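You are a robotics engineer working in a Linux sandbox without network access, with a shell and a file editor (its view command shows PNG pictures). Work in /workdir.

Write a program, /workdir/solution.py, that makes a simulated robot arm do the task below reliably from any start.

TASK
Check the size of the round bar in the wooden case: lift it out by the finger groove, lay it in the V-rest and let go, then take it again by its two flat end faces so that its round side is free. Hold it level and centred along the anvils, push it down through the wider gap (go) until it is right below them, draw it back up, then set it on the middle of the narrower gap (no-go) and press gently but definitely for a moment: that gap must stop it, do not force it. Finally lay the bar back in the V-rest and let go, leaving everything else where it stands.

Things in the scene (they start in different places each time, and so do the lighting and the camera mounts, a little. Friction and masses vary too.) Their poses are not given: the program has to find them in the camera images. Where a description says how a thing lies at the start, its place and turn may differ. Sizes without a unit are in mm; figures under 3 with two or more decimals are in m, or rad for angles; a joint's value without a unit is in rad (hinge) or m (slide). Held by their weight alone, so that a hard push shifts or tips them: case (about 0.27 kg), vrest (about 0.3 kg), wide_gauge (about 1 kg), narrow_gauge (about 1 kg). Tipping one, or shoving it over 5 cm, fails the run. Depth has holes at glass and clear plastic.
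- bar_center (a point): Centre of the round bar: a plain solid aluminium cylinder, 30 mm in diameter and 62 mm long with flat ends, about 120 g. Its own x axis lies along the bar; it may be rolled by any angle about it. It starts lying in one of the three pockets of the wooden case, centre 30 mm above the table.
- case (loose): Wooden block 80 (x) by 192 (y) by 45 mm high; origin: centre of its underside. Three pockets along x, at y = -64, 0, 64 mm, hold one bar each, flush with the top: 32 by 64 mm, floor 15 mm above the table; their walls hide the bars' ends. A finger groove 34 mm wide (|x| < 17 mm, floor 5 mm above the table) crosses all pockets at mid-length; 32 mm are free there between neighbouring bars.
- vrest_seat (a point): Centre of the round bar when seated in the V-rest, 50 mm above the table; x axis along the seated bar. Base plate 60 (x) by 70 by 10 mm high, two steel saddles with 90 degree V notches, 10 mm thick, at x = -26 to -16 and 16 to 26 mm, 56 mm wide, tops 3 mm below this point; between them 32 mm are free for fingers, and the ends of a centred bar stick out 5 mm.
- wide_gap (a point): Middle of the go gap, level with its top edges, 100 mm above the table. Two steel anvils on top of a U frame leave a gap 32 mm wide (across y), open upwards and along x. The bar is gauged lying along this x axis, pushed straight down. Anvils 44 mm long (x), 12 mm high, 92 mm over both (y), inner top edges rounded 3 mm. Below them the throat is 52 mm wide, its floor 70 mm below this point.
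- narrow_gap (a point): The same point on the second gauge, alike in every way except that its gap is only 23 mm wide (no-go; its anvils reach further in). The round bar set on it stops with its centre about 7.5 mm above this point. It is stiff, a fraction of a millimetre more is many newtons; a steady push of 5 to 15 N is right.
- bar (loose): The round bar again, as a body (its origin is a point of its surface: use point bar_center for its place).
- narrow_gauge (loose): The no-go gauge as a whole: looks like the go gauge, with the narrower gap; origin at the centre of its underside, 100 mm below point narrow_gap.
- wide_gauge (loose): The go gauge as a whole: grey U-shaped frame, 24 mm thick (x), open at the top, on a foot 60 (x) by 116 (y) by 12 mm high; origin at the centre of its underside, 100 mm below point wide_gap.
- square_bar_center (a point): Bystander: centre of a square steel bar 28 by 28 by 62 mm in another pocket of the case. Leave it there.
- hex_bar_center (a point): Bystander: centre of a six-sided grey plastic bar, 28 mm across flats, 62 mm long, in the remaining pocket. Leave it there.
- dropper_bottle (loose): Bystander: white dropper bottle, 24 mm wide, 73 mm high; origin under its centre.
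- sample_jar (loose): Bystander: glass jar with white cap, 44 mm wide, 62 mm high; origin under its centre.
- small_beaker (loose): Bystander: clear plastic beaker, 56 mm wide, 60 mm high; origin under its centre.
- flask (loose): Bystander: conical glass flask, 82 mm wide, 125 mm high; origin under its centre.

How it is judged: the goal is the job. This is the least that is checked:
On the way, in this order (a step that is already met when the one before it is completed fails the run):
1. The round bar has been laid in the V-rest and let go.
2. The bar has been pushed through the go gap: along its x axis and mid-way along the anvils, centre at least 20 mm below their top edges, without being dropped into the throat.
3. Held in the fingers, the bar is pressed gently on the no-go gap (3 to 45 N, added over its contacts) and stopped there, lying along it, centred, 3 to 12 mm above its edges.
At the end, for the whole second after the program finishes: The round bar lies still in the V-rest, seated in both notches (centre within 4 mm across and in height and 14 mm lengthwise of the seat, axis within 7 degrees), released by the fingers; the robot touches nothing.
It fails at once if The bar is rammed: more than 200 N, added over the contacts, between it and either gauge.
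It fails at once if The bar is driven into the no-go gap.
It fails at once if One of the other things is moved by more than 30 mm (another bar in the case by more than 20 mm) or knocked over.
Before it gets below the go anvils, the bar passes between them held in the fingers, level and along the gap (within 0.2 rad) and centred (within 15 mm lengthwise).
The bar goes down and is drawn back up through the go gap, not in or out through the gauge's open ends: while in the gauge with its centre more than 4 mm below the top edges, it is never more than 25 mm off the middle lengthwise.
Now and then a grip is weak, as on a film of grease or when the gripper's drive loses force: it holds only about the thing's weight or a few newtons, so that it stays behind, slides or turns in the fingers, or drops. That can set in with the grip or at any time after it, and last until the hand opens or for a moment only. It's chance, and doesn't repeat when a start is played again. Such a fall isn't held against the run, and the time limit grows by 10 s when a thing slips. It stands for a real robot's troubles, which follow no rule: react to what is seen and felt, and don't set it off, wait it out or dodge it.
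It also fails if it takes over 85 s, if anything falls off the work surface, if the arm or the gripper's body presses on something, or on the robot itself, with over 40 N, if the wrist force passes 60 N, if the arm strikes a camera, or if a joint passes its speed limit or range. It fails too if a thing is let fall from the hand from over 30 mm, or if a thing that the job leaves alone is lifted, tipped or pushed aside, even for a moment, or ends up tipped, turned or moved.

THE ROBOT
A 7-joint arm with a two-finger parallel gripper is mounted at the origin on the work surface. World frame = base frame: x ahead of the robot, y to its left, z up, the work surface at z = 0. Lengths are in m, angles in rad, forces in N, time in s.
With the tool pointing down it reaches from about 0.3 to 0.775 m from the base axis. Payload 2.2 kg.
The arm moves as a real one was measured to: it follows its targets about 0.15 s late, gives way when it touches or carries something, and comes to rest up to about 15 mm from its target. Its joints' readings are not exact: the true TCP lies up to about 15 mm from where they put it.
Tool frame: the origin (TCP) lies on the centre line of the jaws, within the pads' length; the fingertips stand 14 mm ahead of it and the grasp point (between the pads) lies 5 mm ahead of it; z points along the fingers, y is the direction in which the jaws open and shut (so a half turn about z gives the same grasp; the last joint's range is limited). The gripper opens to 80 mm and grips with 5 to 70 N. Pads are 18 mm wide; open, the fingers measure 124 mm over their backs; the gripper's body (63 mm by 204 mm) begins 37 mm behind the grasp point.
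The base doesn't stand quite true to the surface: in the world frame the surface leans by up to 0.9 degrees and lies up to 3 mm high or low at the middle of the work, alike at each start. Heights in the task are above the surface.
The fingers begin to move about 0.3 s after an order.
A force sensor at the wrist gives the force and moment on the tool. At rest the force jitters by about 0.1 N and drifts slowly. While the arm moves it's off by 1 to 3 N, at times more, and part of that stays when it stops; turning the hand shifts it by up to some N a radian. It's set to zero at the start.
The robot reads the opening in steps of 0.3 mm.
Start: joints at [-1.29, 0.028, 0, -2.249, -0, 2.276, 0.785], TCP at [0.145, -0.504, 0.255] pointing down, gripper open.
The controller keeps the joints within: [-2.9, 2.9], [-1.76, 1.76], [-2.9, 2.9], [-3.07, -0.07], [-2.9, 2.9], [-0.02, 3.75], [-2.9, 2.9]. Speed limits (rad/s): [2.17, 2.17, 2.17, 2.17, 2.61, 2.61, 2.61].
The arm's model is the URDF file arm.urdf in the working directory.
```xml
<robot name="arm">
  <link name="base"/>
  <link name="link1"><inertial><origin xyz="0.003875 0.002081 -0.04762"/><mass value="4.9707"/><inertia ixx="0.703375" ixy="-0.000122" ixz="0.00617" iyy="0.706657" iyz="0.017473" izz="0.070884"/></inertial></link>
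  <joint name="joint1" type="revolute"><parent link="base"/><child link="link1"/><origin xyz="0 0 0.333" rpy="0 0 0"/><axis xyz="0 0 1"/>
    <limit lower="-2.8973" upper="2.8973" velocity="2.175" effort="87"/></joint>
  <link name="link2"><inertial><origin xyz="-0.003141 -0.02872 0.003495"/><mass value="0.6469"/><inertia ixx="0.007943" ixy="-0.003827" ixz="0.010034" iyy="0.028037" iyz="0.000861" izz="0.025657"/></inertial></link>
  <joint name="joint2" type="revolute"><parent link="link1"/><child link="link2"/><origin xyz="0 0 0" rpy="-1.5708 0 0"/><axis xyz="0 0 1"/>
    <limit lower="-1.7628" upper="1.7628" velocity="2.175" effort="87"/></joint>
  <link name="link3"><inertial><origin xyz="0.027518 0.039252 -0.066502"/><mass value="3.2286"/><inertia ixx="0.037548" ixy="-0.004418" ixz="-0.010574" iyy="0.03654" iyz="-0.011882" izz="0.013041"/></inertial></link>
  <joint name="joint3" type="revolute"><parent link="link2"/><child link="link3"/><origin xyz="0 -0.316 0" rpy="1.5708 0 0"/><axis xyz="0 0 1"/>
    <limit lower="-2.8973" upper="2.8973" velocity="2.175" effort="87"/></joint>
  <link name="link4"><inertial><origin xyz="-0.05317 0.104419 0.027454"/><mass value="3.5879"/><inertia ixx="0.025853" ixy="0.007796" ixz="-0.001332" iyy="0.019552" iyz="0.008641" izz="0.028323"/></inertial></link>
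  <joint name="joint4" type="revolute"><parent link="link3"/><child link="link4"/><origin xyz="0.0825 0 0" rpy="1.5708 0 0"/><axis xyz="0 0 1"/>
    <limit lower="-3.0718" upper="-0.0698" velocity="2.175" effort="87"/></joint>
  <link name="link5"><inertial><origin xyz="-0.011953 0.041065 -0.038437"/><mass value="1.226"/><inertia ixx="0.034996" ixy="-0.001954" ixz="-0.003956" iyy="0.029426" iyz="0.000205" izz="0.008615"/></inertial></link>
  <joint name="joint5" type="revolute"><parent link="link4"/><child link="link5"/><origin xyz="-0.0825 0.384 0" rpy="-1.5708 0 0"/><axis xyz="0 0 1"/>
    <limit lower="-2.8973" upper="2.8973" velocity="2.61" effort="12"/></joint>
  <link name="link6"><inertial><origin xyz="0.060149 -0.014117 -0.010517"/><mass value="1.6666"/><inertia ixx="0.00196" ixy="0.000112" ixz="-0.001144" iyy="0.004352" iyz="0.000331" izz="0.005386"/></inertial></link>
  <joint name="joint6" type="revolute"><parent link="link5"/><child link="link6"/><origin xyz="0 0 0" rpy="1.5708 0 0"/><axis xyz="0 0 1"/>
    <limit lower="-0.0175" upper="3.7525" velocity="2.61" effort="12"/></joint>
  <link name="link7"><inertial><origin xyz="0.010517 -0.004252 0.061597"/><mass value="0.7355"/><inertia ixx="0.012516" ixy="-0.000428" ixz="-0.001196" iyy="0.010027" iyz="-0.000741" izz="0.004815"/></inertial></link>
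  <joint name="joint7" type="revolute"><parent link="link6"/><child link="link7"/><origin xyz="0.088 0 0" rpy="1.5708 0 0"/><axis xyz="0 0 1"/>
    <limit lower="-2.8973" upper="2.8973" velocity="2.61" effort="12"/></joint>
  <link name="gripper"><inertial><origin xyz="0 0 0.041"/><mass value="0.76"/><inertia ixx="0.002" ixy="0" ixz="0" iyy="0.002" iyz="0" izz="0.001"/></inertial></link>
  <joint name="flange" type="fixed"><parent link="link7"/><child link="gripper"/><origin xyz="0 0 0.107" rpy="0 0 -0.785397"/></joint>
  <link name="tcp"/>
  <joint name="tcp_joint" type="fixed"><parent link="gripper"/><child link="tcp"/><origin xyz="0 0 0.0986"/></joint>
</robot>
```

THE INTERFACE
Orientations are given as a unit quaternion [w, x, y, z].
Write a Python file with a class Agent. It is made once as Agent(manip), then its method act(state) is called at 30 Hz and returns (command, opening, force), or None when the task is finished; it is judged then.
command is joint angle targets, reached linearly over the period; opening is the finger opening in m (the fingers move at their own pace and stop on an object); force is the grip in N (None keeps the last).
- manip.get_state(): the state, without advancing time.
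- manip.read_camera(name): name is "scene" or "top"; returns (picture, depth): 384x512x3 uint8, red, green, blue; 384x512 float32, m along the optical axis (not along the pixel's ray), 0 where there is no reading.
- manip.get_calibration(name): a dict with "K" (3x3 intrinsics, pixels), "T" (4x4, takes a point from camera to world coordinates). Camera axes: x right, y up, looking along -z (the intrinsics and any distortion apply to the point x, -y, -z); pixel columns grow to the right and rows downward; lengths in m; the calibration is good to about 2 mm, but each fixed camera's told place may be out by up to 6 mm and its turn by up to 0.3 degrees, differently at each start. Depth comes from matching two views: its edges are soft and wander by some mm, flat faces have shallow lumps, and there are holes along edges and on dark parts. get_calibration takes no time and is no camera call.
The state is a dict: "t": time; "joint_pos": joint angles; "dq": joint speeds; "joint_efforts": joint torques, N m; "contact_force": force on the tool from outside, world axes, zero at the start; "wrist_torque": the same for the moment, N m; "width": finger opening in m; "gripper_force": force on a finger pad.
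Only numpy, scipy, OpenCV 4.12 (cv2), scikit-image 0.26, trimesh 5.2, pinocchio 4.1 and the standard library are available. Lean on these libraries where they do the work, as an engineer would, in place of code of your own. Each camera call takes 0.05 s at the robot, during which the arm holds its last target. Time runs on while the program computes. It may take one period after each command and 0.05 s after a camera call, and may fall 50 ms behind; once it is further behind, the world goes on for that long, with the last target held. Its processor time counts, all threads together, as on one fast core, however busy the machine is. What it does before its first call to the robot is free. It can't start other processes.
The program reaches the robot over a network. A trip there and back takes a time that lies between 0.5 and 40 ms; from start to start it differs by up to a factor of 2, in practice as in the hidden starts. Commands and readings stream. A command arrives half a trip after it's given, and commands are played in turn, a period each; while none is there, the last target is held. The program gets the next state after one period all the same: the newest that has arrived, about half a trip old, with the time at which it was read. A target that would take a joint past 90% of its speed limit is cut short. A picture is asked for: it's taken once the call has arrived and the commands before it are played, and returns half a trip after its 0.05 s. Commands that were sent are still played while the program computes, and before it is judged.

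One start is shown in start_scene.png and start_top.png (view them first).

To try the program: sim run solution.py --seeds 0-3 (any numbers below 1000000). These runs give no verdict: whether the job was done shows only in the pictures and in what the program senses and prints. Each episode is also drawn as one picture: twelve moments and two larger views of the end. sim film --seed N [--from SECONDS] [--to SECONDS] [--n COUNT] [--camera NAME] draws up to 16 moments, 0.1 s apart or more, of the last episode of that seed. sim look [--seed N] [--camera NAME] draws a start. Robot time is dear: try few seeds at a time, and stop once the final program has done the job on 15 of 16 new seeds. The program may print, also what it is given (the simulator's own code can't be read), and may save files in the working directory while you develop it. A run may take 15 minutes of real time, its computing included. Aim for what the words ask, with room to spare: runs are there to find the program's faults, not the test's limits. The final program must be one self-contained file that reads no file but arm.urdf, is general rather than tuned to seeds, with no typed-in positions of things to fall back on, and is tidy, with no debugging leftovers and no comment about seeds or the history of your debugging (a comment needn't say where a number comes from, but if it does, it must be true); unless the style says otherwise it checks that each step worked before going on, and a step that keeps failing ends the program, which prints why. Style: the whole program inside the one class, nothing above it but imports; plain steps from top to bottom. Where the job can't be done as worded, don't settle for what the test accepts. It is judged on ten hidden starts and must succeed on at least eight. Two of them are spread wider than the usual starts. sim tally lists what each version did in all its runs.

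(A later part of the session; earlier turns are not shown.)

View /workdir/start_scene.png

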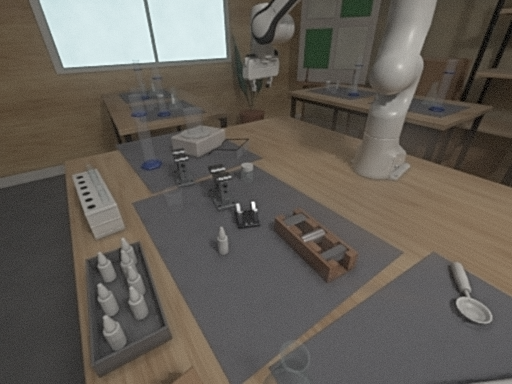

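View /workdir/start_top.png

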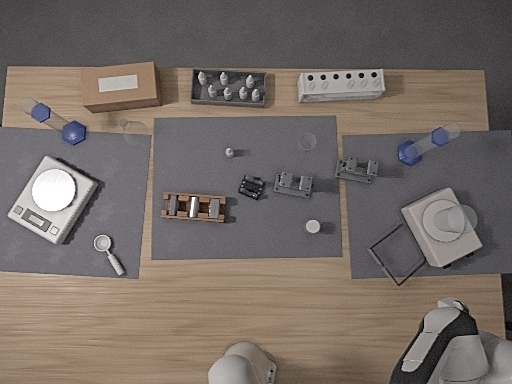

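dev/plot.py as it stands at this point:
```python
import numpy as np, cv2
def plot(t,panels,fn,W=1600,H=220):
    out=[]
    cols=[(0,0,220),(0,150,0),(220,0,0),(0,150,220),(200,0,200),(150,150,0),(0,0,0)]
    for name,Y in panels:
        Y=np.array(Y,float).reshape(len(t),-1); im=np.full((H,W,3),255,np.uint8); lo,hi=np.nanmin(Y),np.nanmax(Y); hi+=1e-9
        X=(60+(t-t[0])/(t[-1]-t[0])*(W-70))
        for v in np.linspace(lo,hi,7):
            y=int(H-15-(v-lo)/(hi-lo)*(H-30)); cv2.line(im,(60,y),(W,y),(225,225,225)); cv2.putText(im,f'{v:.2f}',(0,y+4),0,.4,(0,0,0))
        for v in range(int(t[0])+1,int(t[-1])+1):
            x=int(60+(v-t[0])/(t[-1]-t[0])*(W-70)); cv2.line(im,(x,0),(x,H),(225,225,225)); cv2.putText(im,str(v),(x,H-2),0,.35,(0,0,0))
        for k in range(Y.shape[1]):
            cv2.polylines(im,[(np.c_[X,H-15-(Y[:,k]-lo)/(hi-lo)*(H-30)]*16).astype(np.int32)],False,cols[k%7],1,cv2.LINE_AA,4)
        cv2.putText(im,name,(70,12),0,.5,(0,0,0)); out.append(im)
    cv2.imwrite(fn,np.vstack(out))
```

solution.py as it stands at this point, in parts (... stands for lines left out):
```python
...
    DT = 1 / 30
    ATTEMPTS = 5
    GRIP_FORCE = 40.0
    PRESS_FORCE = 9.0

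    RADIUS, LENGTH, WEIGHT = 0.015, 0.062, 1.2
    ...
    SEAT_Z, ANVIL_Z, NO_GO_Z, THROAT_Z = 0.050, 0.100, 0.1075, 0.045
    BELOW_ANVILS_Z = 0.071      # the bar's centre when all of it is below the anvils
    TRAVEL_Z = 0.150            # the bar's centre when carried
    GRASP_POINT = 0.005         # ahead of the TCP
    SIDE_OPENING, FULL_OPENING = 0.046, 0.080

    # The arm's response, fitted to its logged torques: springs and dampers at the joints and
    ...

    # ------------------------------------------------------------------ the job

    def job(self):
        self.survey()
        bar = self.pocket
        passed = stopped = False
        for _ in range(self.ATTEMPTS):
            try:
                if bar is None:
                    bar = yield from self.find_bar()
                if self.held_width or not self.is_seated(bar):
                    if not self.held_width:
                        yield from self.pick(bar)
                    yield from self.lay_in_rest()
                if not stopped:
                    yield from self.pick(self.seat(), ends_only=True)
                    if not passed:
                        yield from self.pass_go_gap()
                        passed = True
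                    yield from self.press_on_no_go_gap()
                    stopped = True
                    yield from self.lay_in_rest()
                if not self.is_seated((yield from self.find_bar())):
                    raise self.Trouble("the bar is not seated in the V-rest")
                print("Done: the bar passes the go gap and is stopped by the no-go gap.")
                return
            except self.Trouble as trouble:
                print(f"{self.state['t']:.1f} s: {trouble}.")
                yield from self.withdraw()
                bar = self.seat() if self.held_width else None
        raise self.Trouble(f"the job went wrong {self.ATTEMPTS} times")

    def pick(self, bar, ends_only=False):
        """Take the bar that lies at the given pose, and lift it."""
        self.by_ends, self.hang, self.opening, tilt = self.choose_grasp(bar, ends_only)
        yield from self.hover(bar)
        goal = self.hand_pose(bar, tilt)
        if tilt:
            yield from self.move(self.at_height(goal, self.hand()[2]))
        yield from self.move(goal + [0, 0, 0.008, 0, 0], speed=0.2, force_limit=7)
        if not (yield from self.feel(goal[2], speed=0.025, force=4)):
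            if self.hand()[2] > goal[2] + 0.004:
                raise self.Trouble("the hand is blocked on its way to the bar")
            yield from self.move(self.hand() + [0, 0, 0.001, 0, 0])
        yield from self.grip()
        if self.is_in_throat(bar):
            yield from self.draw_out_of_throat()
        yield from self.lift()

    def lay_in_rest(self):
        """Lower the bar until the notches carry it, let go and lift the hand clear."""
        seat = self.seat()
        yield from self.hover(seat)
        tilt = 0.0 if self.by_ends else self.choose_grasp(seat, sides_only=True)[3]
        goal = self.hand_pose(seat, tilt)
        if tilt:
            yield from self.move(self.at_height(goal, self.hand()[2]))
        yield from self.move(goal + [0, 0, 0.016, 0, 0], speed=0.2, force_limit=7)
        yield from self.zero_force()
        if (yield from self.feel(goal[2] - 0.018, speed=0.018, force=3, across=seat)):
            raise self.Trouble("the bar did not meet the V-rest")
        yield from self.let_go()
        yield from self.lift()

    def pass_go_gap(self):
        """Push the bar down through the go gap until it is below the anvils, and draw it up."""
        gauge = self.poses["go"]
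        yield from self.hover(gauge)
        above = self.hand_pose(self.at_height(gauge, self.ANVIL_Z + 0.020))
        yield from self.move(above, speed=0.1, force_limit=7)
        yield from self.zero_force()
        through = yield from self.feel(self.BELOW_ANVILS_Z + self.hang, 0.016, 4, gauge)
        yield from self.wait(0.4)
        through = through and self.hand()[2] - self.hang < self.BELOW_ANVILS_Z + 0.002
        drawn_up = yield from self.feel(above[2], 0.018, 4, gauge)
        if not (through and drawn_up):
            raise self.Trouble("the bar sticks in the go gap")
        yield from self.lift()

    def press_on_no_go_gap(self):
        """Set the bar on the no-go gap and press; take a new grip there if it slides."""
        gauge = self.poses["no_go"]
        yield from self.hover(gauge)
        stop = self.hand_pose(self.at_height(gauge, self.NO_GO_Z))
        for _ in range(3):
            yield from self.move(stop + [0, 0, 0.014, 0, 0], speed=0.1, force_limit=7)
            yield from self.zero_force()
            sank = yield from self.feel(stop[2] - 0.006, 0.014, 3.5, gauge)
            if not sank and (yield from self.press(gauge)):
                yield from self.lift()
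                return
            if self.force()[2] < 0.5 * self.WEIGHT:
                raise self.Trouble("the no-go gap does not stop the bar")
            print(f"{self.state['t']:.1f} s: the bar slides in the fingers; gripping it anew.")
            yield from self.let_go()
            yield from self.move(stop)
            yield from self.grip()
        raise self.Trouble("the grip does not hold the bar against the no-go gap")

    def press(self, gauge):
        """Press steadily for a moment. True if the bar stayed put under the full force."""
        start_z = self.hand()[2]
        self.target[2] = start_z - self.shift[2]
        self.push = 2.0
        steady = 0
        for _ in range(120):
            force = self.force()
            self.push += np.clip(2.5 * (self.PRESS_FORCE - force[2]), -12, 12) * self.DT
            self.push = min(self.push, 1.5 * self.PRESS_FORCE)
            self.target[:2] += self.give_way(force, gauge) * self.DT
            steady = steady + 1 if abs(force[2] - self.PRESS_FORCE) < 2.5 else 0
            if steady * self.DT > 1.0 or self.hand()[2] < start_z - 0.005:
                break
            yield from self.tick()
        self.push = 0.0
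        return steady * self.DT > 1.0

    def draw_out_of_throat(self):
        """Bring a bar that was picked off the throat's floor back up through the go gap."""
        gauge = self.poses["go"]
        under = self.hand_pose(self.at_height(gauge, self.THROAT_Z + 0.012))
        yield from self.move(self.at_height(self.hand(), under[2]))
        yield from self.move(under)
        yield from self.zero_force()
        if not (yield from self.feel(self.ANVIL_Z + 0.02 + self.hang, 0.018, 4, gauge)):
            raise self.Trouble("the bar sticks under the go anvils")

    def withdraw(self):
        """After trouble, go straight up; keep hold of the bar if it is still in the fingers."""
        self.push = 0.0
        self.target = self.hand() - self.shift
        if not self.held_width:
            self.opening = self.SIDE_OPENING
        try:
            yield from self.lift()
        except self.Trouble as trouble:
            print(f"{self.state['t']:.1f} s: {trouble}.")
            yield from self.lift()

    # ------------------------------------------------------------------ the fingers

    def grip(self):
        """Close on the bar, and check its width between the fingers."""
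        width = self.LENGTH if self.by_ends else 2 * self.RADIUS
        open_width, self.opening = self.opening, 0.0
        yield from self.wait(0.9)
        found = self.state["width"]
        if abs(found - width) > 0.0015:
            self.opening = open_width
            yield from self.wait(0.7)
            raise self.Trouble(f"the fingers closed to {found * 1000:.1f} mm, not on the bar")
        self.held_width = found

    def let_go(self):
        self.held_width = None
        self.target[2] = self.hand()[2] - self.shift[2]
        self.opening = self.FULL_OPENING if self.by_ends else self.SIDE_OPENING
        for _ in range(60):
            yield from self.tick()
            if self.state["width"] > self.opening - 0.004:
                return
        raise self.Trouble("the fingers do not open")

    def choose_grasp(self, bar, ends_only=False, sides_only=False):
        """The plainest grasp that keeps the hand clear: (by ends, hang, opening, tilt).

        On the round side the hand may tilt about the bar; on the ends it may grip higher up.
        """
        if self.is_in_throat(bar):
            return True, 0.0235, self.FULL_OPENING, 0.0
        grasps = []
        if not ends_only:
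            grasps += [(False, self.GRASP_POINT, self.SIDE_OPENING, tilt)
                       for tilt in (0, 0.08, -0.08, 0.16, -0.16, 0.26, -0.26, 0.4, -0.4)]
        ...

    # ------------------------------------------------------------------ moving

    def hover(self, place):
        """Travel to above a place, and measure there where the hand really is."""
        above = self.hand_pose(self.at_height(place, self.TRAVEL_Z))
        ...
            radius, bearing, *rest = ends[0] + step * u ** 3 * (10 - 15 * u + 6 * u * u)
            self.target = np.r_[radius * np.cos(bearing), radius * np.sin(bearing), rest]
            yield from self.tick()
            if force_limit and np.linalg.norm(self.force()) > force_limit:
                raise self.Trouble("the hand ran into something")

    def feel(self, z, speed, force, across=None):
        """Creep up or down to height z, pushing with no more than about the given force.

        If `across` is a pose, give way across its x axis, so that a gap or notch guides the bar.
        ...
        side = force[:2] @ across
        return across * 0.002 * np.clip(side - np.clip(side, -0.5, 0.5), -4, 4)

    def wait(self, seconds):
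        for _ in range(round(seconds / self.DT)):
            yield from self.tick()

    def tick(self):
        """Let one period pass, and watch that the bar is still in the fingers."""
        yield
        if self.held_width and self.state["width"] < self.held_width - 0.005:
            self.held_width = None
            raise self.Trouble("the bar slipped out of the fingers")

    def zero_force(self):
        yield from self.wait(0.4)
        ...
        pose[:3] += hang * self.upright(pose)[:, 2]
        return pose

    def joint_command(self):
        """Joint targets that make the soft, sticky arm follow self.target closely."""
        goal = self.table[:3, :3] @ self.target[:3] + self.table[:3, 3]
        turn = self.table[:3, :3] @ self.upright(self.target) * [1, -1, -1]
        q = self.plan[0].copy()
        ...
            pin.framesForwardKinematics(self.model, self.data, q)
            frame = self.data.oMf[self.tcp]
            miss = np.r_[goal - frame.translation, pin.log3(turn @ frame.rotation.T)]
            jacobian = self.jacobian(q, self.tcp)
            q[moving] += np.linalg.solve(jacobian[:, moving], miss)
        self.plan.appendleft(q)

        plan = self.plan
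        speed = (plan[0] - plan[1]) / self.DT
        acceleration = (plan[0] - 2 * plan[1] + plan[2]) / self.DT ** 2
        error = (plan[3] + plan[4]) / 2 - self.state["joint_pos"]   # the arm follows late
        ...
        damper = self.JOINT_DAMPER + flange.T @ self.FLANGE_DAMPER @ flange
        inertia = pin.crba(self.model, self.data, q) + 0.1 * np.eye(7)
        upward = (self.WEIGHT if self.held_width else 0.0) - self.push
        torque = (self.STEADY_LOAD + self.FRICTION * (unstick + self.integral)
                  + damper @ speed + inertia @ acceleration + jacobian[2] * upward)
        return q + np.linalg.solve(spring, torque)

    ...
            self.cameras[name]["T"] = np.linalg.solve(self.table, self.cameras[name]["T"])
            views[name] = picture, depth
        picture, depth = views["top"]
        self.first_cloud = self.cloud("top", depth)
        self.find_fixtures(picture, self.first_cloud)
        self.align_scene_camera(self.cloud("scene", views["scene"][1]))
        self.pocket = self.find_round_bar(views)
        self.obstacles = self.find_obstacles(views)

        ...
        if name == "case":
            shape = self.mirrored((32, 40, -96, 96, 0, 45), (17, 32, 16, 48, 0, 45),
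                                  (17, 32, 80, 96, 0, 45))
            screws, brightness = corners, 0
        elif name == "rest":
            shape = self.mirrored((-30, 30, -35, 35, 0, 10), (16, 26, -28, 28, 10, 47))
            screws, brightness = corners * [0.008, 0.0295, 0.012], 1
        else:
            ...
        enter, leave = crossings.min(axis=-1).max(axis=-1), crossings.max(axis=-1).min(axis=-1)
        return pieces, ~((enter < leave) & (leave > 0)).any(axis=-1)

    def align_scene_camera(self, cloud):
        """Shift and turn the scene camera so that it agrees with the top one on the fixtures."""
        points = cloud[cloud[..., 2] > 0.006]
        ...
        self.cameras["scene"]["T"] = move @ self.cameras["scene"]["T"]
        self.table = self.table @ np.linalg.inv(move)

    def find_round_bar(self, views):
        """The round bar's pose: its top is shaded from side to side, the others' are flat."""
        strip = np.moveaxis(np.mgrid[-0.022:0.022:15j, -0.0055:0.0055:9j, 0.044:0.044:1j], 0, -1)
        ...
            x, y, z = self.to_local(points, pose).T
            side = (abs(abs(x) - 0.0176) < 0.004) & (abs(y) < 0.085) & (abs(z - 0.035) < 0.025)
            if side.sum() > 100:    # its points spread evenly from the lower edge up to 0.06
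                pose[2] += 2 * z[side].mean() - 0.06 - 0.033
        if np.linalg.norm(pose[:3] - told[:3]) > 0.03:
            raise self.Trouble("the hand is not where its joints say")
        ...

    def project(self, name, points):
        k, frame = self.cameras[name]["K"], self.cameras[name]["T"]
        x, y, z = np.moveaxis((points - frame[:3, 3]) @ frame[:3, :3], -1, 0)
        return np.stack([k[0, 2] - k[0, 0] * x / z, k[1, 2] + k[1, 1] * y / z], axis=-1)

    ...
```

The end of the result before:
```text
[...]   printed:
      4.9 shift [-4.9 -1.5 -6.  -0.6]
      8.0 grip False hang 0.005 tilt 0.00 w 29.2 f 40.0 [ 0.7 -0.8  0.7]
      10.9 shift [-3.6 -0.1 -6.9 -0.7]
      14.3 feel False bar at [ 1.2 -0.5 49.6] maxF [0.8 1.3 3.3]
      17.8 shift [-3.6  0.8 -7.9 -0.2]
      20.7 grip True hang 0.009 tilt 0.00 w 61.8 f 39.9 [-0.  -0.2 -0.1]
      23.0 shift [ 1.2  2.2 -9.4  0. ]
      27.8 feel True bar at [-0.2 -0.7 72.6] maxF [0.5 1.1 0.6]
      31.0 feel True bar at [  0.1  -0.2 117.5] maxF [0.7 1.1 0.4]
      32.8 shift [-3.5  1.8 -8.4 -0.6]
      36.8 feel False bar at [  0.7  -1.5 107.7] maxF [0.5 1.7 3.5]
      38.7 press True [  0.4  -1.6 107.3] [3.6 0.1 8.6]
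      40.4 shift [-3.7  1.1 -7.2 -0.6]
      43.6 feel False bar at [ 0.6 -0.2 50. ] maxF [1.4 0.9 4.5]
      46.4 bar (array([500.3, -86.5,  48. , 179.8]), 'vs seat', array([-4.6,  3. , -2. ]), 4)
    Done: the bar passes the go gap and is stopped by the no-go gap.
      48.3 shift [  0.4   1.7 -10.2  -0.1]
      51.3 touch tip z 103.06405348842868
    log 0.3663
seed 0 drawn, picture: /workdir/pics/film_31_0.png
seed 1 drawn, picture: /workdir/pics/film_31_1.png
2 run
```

```bash
cd /workdir; cat > dev/lp.py <<'E'
import pickle,sys,numpy as np
from plot import plot
d=pickle.load(open(f'data/log_{sys.argv[1]}.pk','rb'));L=d['log']
if len(sys.argv)>2: L=[l for l in L if float(sys.argv[2])<l['t']<float(sys.argv[3])]
g=lambda k:np.array([l[k] for l in L]); t=g('t'); H=g('hand');T=g('target'); Td=np.vstack([T[:1]]*3+[T[:-3]])
plot(t,[('z',np.c_[H[:,2],T[:,2]]*1e3),('err',np.clip((H-Td)*[1e3,1e3,1e3,57,57],-5,5)),('F',np.c_[g('F'),g('push')]),('T',g('wrist_torque')),('w,f',np.c_[g('width')*1e3,g('op')*1e3,g('gripper_force')])],'pics/a.png')
E
python dev/lp.py 0.3838; cat > dev/t3.py <<'E'
import sys,glob,pickle,time; sys.path.insert(0,'.')
import numpy as np, cv2
from solution import Agent
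class Fake:
    def __init__(s,d): s.d=d; s.i=0
    def get_calibration(s,n): return s.d[n]['cal']
    def read_camera(s,n): s.i+=1; return s.d[n]['fr'][s.i%4]
def ortho(a,im,pose,half,z,res=.0004,cam='top'):
    x,y=np.mgrid[half[0]:-half[0]:-res,half[1]:-half[1]:-res]
    return a.sample(im,a.project(cam,a.to_table(np.stack([x,y,0*x+z],-1),pose)))[...,::-1].clip(0,255).astype(np.uint8)
rows=[]
for k in['39743','40053','38.345','37085']:
    a=Agent(Fake(pickle.load(open(glob.glob(f'data/cap*{k}*')[0],'rb')))); a.state=dict(joint_pos=np.array([-1.29,.028,0,-2.249,0,2.276,.785])); a.survey()
    r=[]
    for cam in('top','scene'):
        c=ortho(a,a.photograph(cam,4)[0],a.poses['case'],(.05,.11),.045,cam=cam)
        for y in(-96,-80,-48,-16,16,48,80,96):
            for x0,x1 in((17,40),(-17,-40)): cv2.line(c,(int(275+y*2.5),int(125+x0*2.5)),(int(275+y*2.5),int(125+x1*2.5)),(0,255,0))
        r.append(c)
    rows.append(np.hstack(r))
r=[]
for k in('0.3838','0.3663'):
    d=pickle.load(open(f'data/log_{k}.pk','rb')); a.cameras=d['cams']; im,dep=d['looks'][-1]; z=a.cloud('top',dep)[...,2]
    for i in(im.astype('f4'),np.dstack([np.nan_to_num(z)*3000]*3).astype('f4')):
        c=ortho(a,i,d['poses']['rest'],(.05,.055),.052); cv2.rectangle(c,(137-37,125-77),(137+37,125+77),(0,255,0)); r.append(c)
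rows.append(np.hstack(r)[:,:1100]); cv2.imwrite('pics/b.png',np.vstack([x[:,:1100] for x in rows]))
E
python dev/t3.py
```

View /workdir/pics/a.png

View /workdir/pics/b.png

View /workdir/pics/film_31_1.png

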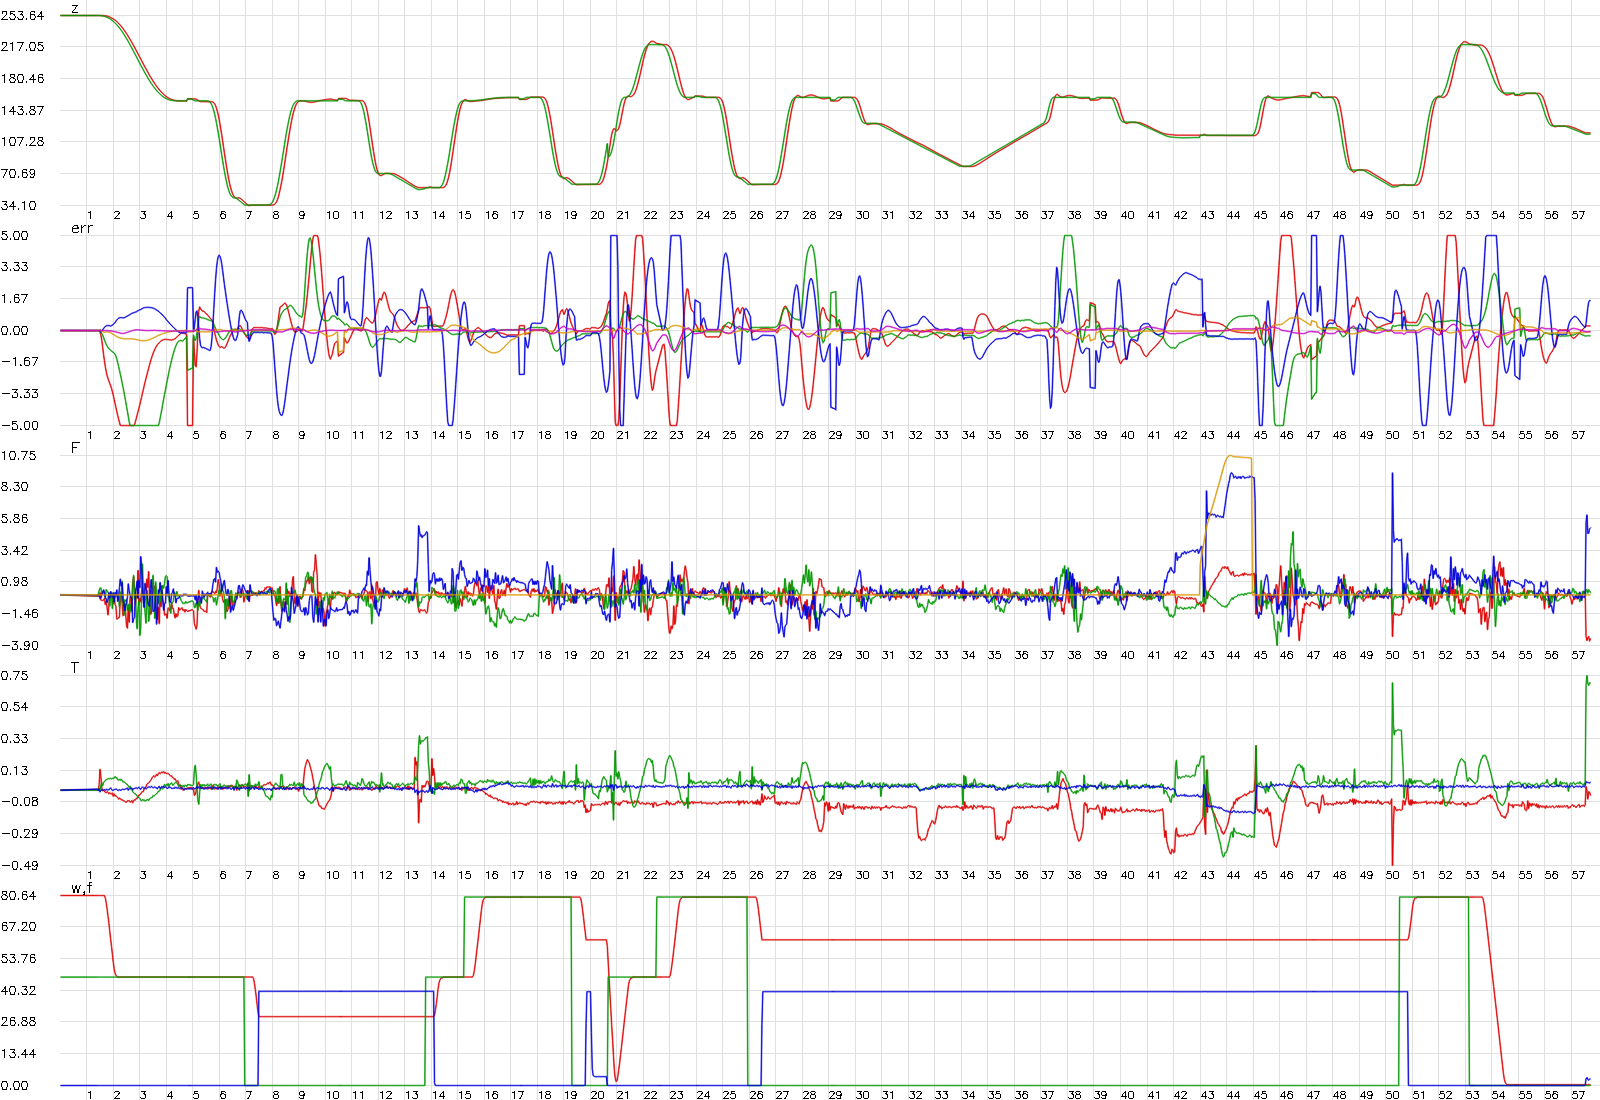

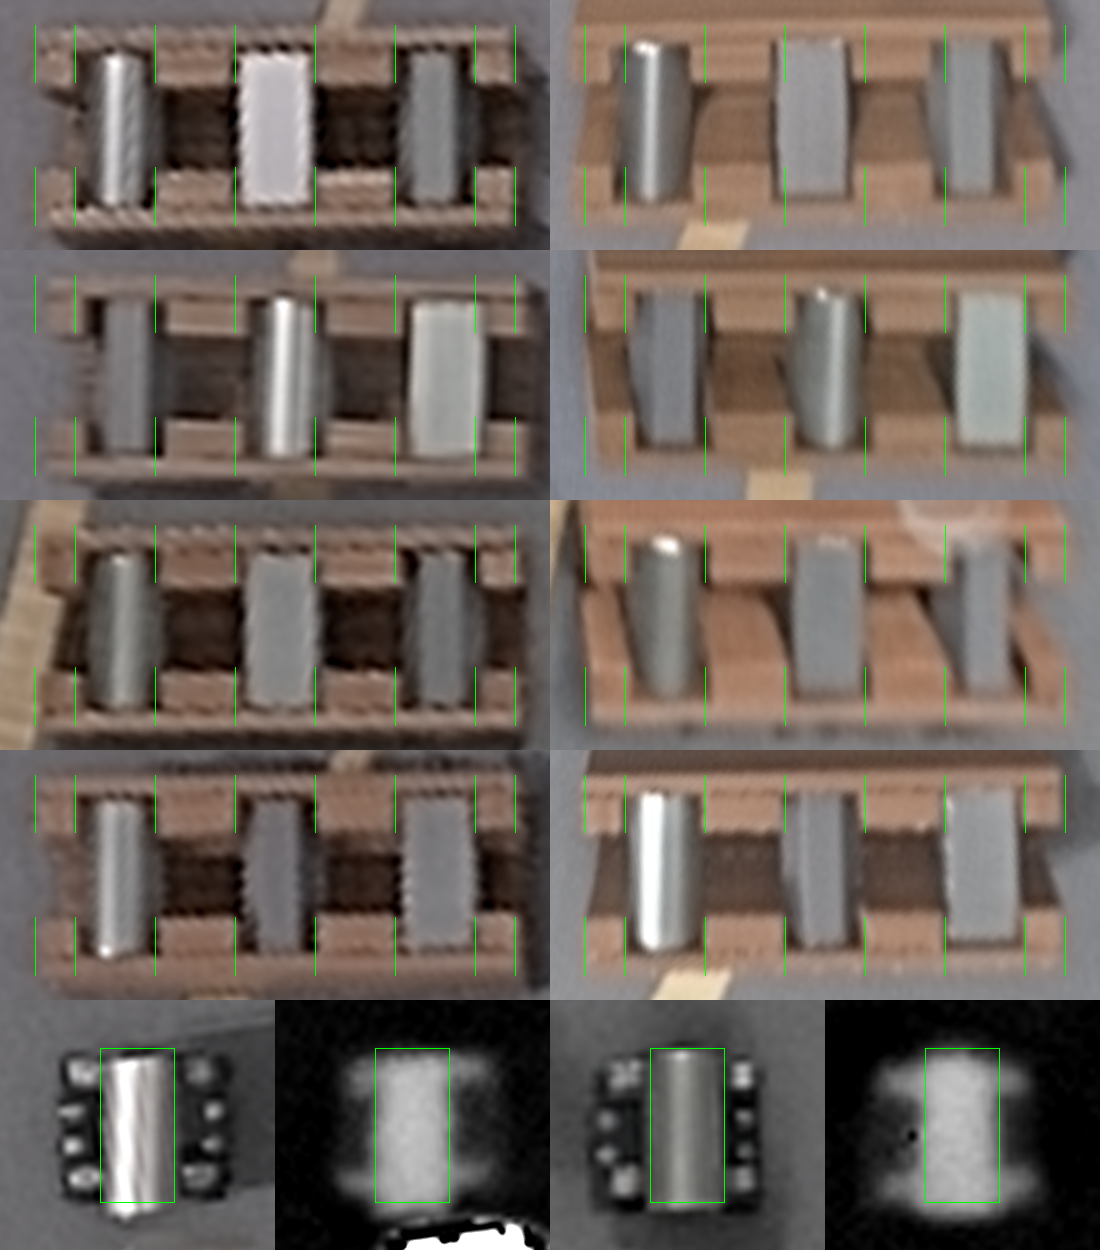

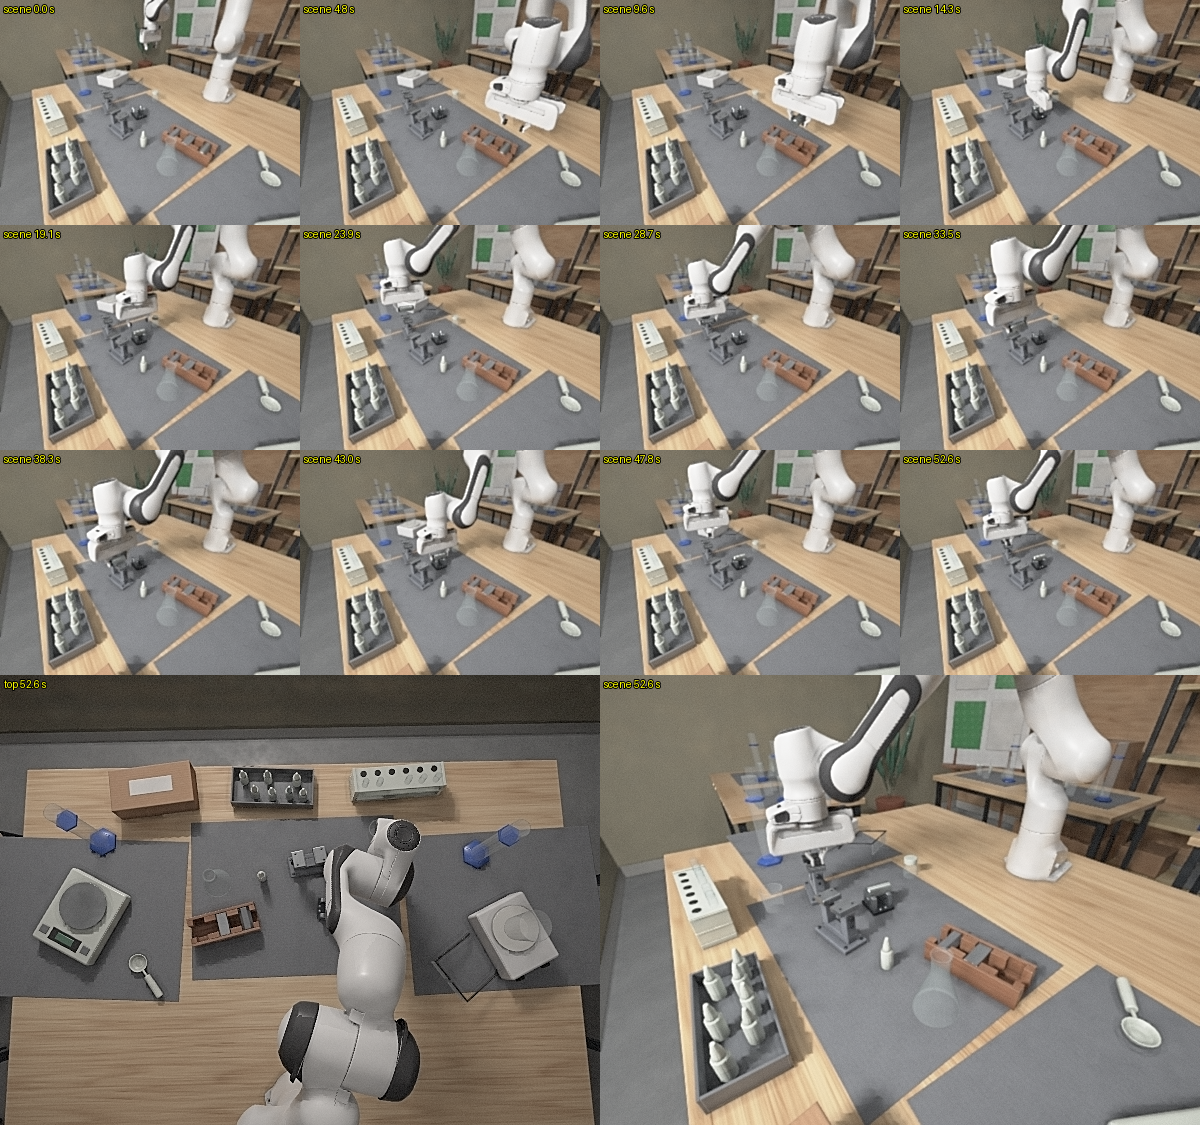

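```bash
cd /workdir; python - <<'E'
s=open('solution.py').read()
def rep(a,b,n=1):
    global s
    assert s.count(a)>=1,a
    s=s.replace(a,b)
def between(a,b,new):
    global s
    i=s.index(a); j=s.index(b,i); s=s[:i]+new+s[j:]
rep('PRESS_FORCE = 9.0','PRESS_FORCE = 8.0')
between('    def job(self):','    def pass_go_gap','''    def job(self):
        """Do the steps in order. After trouble, get the bar back to the V-rest and go on."""
        self.survey()
        bar = self.pocket
        passed = stopped = False
        for _ in range(self.ATTEMPTS):
            try:
                if not self.held_width:
                    if bar is None:
                        bar = yield from self.find_bar()
                    if not self.is_seated(bar):
                        yield from self.pick(bar)
                if self.held_width:
                    yield from self.lay_in_rest()
                if not stopped:
                    yield from self.pick(self.seat(), ends_only=True)
                    if not passed:
                        yield from self.pass_go_gap()
                        passed = True
                    yield from self.press_on_no_go_gap()
                    stopped = True
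                    yield from self.lay_in_rest()
                bar = yield from self.find_bar()
                if self.is_seated(bar):
                    print("Done: the bar passes the go gap and is stopped by the no-go gap.")
                    return
                self.report("the bar is not seated in the V-rest")
            except self.Trouble as trouble:
                self.report(trouble)
                bar = None
                yield from self.withdraw()
        raise self.Trouble(f"the job went wrong {self.ATTEMPTS} times")

    def pick(self, bar, ends_only=False):
        """Take the bar that lies at the given pose, and lift it."""
        self.by_ends, self.hang, self.opening, tilt = self.choose_grasp(bar, ends_only)
        goal = yield from self.hover(bar, tilt)
        tips_clear = bar[2] + self.RADIUS + self.FINGERTIPS + 0.004
        yield from self.move(self.at_height(goal, tips_clear), speed=0.25, force_limit=7)
        if not (yield from self.feel(goal[2], 0.03, 4)):
            if self.hand()[2] > goal[2] + 0.004:
                raise self.Trouble("the hand is blocked on its way to the bar")
            self.hold(self.hand() + [0, 0, 0.001, 0, 0])
        yield from self.grip()
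        if self.is_in_throat(bar):
            yield from self.draw_out_of_throat()
        elif not (yield from self.feel(goal[2] + 0.015, 0.03, 6, compliant=True)):
            raise self.Trouble("the bar is caught")
        yield from self.lift()

    def lay_in_rest(self):
        """Lower the bar until the notches carry it, let go and lift the hand clear."""
        tilt = 0.0 if self.by_ends else self.choose_grasp(self.seat(), sides_only=True)[3]
        goal = yield from self.hover(self.seat(), tilt)
        yield from self.move(goal + [0, 0, 0.020, 0, 0], speed=0.25, force_limit=7)
        yield from self.zero_force()
        if not (yield from self.set_down(goal[2], reach=0.018)):
            raise self.Trouble("the bar did not meet the V-rest")
        yield from self.let_go()
        yield from self.lift()

''')
between('    def pass_go_gap','    def draw_out_of_throat','''    def pass_go_gap(self):
        """Push the bar down through the go gap until it is below the anvils, and draw it up."""
        below = yield from self.hover(self.at_height(self.poses["go"], self.BELOW_ANVILS_Z))
        above = self.at_height(below, self.ANVIL_Z + 0.018 + self.hang)
        yield from self.move(above, speed=0.1, force_limit=7)
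        yield from self.zero_force()
        yield from self.feel(below[2], 0.016, 4, compliant=True)
        yield from self.wait(0.4)
        through = self.hand()[2] < below[2] + 0.002
        drawn_up = yield from self.feel(above[2], 0.018, 4, compliant=True)
        if not (through and drawn_up):
            raise self.Trouble("the bar sticks in the go gap")
        yield from self.lift()

    def press_on_no_go_gap(self):
        """Set the bar on the no-go gap and press; take a new grip there if it slides."""
        stop = yield from self.hover(self.at_height(self.poses["no_go"], self.NO_GO_Z))
        for _ in range(3):
            yield from self.move(stop + [0, 0, 0.016, 0, 0], speed=0.1, force_limit=7)
            yield from self.zero_force()
            landed = yield from self.set_down(stop[2], reach=0.006)
            if landed and (yield from self.press()):
                yield from self.lift()
                return
            if self.force()[2] < 0.5 * self.WEIGHT:
                raise self.Trouble("the no-go gap does not stop the bar")
            self.report("the bar slides in the fingers; gripping it anew")
            yield from self.let_go()
            yield from self.move(self.at_height(self.hand(), stop[2]))
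            yield from self.grip()
        raise self.Trouble("the grip does not hold the bar against the no-go gap")

    def set_down(self, z, reach):
        """Lower the bar onto something expected at hand height z. True if it lands there."""
        if not (yield from self.feel(z + 0.004, 0.02, 3, compliant=True)):
            return True
        return not (yield from self.feel(z - reach, 0.008, 3, compliant=True))

    def press(self):
        """Press steadily for a second. True if the bar stayed put under the full force."""
        self.hold(self.hand())
        start_z = self.hand()[2]
        self.push = 2.0
        steady = 0.0
        for _ in range(round(4 / self.DT)):
            force = self.force()
            self.push += np.clip(2.5 * (self.PRESS_FORCE - force[2]), -8, 8) * self.DT
            self.push = min(self.push, 1.7 * self.PRESS_FORCE)
            self.target[:2] += self.GIVE * self.side_load(force) * self.DT
            steady = steady + self.DT if -2 < force[2] - self.PRESS_FORCE < 5 else 0.0
            if steady > 1.0 or self.hand()[2] < start_z - 0.004:
                break
            yield from self.tick()
        self.push = 0.0
        return steady > 1.0

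''')
rep('self.hang, 0.018, 4, gauge)','self.hang, 0.018, 4, compliant=True)')
between('    def withdraw','    def let_go','''    def withdraw(self):
        """Go straight up, keeping hold of the bar if it is still in the fingers."""
        self.push = 0.0
        self.hold(self.hand())
        if not self.held_width:
            self.opening = self.release_opening()
        try:
            yield from self.lift()
        except self.Trouble as trouble:
            self.report(trouble)
            self.opening = self.release_opening()

    def report(self, trouble):
        print(f"{self.state['t']:.1f} s: {trouble}.")

    # ------------------------------------------------------------------ the fingers

    def grip(self):
        """Close on the bar; check its width between the fingers, and that the grip is firm."""
        width = self.LENGTH if self.by_ends else 2 * self.RADIUS
        yield from self.wait(0.1)
        for _ in range(3):
            self.opening = 0.0
            yield from self.zero_force()
            yield from self.wait(0.45)
            found = self.state["width"]
            if abs(found - width + 0.0005) > 0.0012:
                yield from self.let_go()
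                raise self.Trouble(f"the fingers closed to {found * 1000:.1f} mm, not on the bar")
            if self.state["gripper_force"] > 0.5 * self.GRIP_FORCE:
                self.held_width = found
                return
            self.report("the grip is weak; gripping anew")
            yield from self.let_go()
        raise self.Trouble("the grip stays weak")

    def check_grip(self):
        if self.held_width and self.state["width"] < self.held_width - 0.005:
            self.held_width = None
            raise self.Trouble("the bar slipped out of the fingers")

    def release_opening(self):
        return self.FULL_OPENING if self.by_ends else self.SIDE_OPENING

''')
rep('''        self.target[2] = self.hand()[2] - self.shift[2]
        self.opening = self.FULL_OPENING if self.by_ends else self.SIDE_OPENING
''','''        self.hold(self.hand())
        self.opening = self.release_opening()
''')
between('    def hover(self','    def lift','''    def hover(self, bar, tilt=0.0):
        """Travel to above a pose of the bar and measure there where the hand really is.

        Returns the hand pose, straight below, that holds the bar at that pose.
        """
        above = self.hand_pose(self.at_height(bar, self.TRAVEL_Z))
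        yield from self.move(above)
        yield from self.zero_force()
        self.measure_hand()
        goal = self.hand_pose(bar, tilt)
        yield from self.move(self.at_height(goal, above[2]))
        return goal

''')
rep('''            yield from self.tick()
            if force_limit and np.linalg.norm(self.force()) > force_limit:
                raise self.Trouble("the hand ran into something")
''','''            yield
            if force_limit and np.linalg.norm(self.force()) > force_limit:
                raise self.Trouble("the hand ran into something")
        self.check_grip()
''')
between('    def feel(self','    def wait(self','''    def feel(self, z, speed, force, compliant=False):
        """Creep up or down to height z, pushing with no more than about the given force.

        A compliant hand gives way sideways, so that a gap or a notch guides the bar.
        True on arrival, False if something stops the hand squarely.
        """
        z -= self.shift[2]
        direction = np.sign(z - self.target[2])
        velocity = (self.target - self.last_target)[:3] / self.DT
        blocked = 0
        for _ in range(int((abs(z - self.target[2]) / speed + 4) / self.DT)):
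            felt = self.force()
            against = -direction * felt[2]
            side = self.side_load(felt) * compliant
            pace = np.clip(1.3 * (1 - (against + np.linalg.norm(side)) / force), -0.3, 1)
            velocity += 0.5 * (np.r_[self.GIVE * side, direction * speed * pace] - velocity)
            if direction * (self.target[2] + velocity[2] * self.DT - z) >= 0:
                return True
            self.target[:3] += velocity * self.DT
            blocked = blocked + 1 if against > 0.7 * force and np.linalg.norm(side) < 0.4 else 0
            if blocked > 5:
                break
            yield from self.tick()
        return False

    @staticmethod
    def side_load(force):
        """The level force beyond the sensor's noise."""
        return np.clip(force[:2] - np.clip(force[:2], -0.5, 0.5), -4, 4)

    def hold(self, pose):
        """Make a nearby pose the target at once, as if the hand were at rest there."""
        self.target = pose - self.shift
        self.plan.extend([self.solve_joints()] * len(self.plan))

''')
rep('velocity = (self.target - self.last_target)[:3] / self.DT','velocity = np.array([0.0, 0.0, 0.5 * direction * speed])')
rep('''        """Let one period pass, and watch that the bar is still in the fingers."""
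        yield
        if self.held_width and self.state["width"] < self.held_width - 0.005:
            self.held_width = None
            raise self.Trouble("the bar slipped out of the fingers")
''','''        yield
        self.check_grip()
''')
rep('''    def joint_command(self):
        """Joint targets that make the soft, sticky arm follow self.target closely."""
''','''    def solve_joints(self):
        """The joint angles for self.target, with the third joint left as it is."""
''')
rep('''            jacobian = self.jacobian(q, self.tcp)
            q[moving] += np.linalg.solve(jacobian[:, moving], miss)
        self.plan.appendleft(q)

        plan = self.plan
''','''            q[moving] += np.linalg.solve(self.jacobian(q, self.tcp)[:, moving], miss)
        return q

    def joint_command(self):
        """Joint targets that make the soft, sticky arm follow self.target closely."""
        q, plan = self.solve_joints(), self.plan
        plan.appendleft(q)
''')
rep('''(unstick + self.integral)
                  + damper @ speed + inertia @ acceleration + jacobian[2] * upward)''','''(unstick + self.integral) + damper @ speed
                  + inertia @ acceleration + self.jacobian(q, self.tcp)[2] * upward)''')
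rep('''    GRASP_POINT = 0.005         # ahead of the TCP
''','''    GRASP_POINT, FINGERTIPS = 0.005, 0.014      # ahead of the TCP
''')
rep('''    PRESS_FORCE = 8.0
''','''    PRESS_FORCE = 8.0
    GIVE = 0.002                # sideways speed per newton of a compliant hand
''')
rep('- 0.06 - 0.033','- 0.06 - 0.036')
rep('''        self.first_cloud = self.cloud("top", depth)
        self.find_fixtures(picture, self.first_cloud)
        self.align_scene_camera(self.cloud("scene", views["scene"][1]))
''','''        self.find_fixtures(picture, self.cloud("top", depth))
        self.align_top_camera(self.cloud("scene", views["scene"][1]))
        self.first_cloud = self.cloud("top", depth)
''')
between('    def align_scene_camera','    def find_round_bar','''    def align_top_camera(self, scene_cloud):
        """Shift, turn and scale what the top camera saw, to agree with the scene camera."""
        points = scene_cloud[scene_cloud[..., 2] > 0.006]
        middle = np.mean(list(self.poses.values()), axis=0)[:2]
        near = {}
        for name, pose in self.poses.items():
            local = self.to_local(points, pose)
            around = np.flatnonzero(np.linalg.norm(local, axis=1) < 0.15)
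            around = around[self.distance(self.shapes[name], local[around]) < 0.018]
            near[name] = points[around[::1 + len(around) // 900]]

        def correction(x):
            frame = np.eye(4)
            frame[:2, :2] = (1 + x[3]) * Rotation.from_euler("z", x[2]).as_matrix()[:2, :2]
            frame[:2, 3] = x[:2] + middle - frame[:2, :2] @ middle
            return frame

        def corrected(x):
            return {name: np.r_[(correction(x) @ np.r_[pose[:3], 1])[:3], pose[3] + x[2]]
                    for name, pose in self.poses.items()}

        def misses(x):
            return np.concatenate([self.distance(self.shapes[name], self.to_local(near[name], pose))
                                   for name, pose in corrected(x).items()])

        x = np.zeros(4)
        for scale in (0.008, 0.002):
            x = least_squares(misses, x, loss="cauchy", f_scale=scale, ftol=1e-5).x
        self.poses = corrected(x)
        self.cameras["top"]["T"] = correction(x) @ self.cameras["top"]["T"]

''')
rep('np.moveaxis((points - frame[:3, 3]) @ frame[:3, :3], -1, 0)','np.moveaxis((points - frame[:3, 3]) @ np.linalg.inv(frame[:3, :3]).T, -1, 0)')
rep('''            screws, brightness = corners, 0
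''','''            screws, brightness = corners, 0
            picture = 600 * picture / (picture.sum(axis=2, keepdims=True) + 30)     # hue, not shade
''')
open('solution.py','w').write(s)
E
python dev/t1.py 2>&1; python dev/t3.py
```

View /workdir/pics/b.png

```text
.37085 1.9 [33.6 23.7] [2.  2.4 6.7] 0 0 0.022 [ 3.   5.  -2.  16.7] [-0.4  0.6  0.3 -1.1 -0.2  0.2 -0.1  0.5]
.37319 1.8 [32.7 26.1] [3.  4.6 6.9] 0 0 0.009 [ 3.   5.  12.9  6. ] [ 0.1  0.6  0.6 -1.7  0.3  0.5 -0.3 -0.6]
.37366 1.9 [33.6 25.5] [3.1 7.9 3.3] 0 0 0.022 [ 3.   5.  -2.  16.7] [ 0.3  0.4  0.2 -0.1  0.3  0.1 -0.3 -0.1]
.37379 1.9 [34.8 24.4] [3.4 2.7 7.8] 0 0 0.009 [ 3.   5.  12.9  6. ] [-0.5  0.4  0.7 -1.5  0.4 -0.  -0.5  0.5]
.37717 1.9 [34.2 24. ] [3.5 7.2 3.2] 0 0 0.009 [ 3.   5.  12.9  6. ] [ 0.   0.1 -0.3 -0.3  0.1  0.3  0.1 -0.1]
.37718 1.9 [32.2 25.6] [1.5 4.1 6.4] 0 0 0.009 [ 3.   5.  12.9  6. ] [ 0.5  0.3  0.5 -1.4 -0.1 -0.3 -1.3  0.6]
.38588 1.9 [34.2 23.9] [3.6 7.2 3.1] 0 0 0.009 [ 3.   5.  12.9  6. ] [ 0.1  0.3  0.9 -1.8 -0.4  0.4  0.1 -0.3]
.38691 1.9 [33.9 24.9] [3.9 5.3 1.4] 0 -0.26 0.009 [ 3.   5.  12.9  6. ] [-0.1  0.9  1.8 -3.4 -0.6  0.4  0.2 -0.6]
.38830 1.9 [32.4 23.7] [1.9 3.6 7.3] 0 0 0.009 [ 3.   2.5 12.9  6. ] [ 0.3 -0.5  0.2 -2.2 -1.1 -0.1  0.2  0.8]
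.38896 1.9 [32.6 25.4] [4.1 7.2 1.6] 0 0 0.009 [ 3.   5.  12.9  6. ] [-0.2 -0.1  1.3 -3.3 -1.   0.5  0.8 -0.4]
.39743 1.9 [35.3 24.4] [2.2 2.  7.1] 0 0 0.009 [ 3.   5.  12.9  6. ] [-0.2  0.6  0.  -0.4  0.1  0.2 -0.5  0.1]
.39814 1.9 [33.3 25.3] [4.4 7.7 2.7] 0 0 0.022 [ 3.   5.  -2.  16.7] [-0.3 -1.2  1.3 -1.6 -0.2  1.4 -0.9 -0.7]
.39862 1.9 [33.  25.7] [7.1 4.3 2.4] -0.16 0 0.009 [-0.7  5.  12.9  6. ] [ 0.3 -0.6 -0.3  0.1  0.2 -0.2 -0.3  0.4]
.39984 2.0 [32.7 24.1] [2.5 7.2 2. ] 0 0 0.022 [ 3.   5.  -2.  16.7] [-0.1 -0.2 -0.2  0.2  0.3 -0.2  0.   0.5]
.40053 2.0 [33.2 25.5] [2.9 7.1 3.5] 0 0 0.022 [ 3.   5.  -2.  16.7] [ 0.2 -2.5  0.5 -2.3 -0.8 -0.1  0.3  1.2]
.40276 2.0 [34.7 25.9] [4.3 2.3 8. ] 0 0 0.022 [ 3.   5.  -2.  16.7] [-0.   0.3  0.9 -1.7  0.1  0.5 -1.2  0.2]
.40303 1.9 [33.8 24.3] [2.1 3.2 6.4] 0 0 0.022 [ 3.   5.  -2.  16.7] [ 0.4 -1.   0.4 -0.6 -1.   0.4 -0.3 -0.2]
.40431 1.9 [32.8 25.7] [2.9 4.1 7.6] 0 0 0.009 [ 3.   5.  12.9  6. ] [ 0.1  0.4 -0.1 -0.7 -0.   0.2  0.2  0.1]
38.345 1.9 [35.9 25.8] [2.4 1.5 5.2] 0 0 0.009 [3.  5.  6.9 6. ] [ 0.3 -0.2 -0.4 -2.7  1.1 -0.5 -0.4  0.4]
38.557 1.9 [33.8 26.2] [7.2 2.5 4.6] 0 0 0.009 [ 3.   5.  12.9  6. ] [ 0.2  0.1  1.1 -1.6 -1.2  0.1 -0.4  0.4]
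38.658 2.0 [35.9 23.7] [1.7 3.5 7.4] 0 0 0.009 [ 3.   5.  12.9  6. ] [ 0.2  0.4  0.2 -1.8 -0.9  0.7  0.1 -0. ]
38.692 1.9 [34.3 24.2] [2.3 7.  3.6] 0 0 0.009 [ 3.   5.  12.9  6. ] [-0.1  0.5  0.  -1.7 -0.7  0.4  0.3  0. ]
44.232 1.9 [33.1 24.6] [3.7 7.1 2.1] 0 0 0.009 [ 3.   2.4 12.9  6. ] [-0.1  0.   0.1 -0.6  0.2 -0.  -0.6  0.4]
44.377 2.0 [35.2 24.4] [5.9 2.6 1.5] 0 0 0.022 [ 3.   5.  -2.  16.7] [ 0.2 -0.5  0.2 -1.3 -0.1  0.7  0.  -0.2]
[ 0.1 -0.   0.4 -1.4 -0.2  0.2 -0.2  0.1] [0.2 0.7 0.6 1.  0.6 0.4 0.5 0.5]
```

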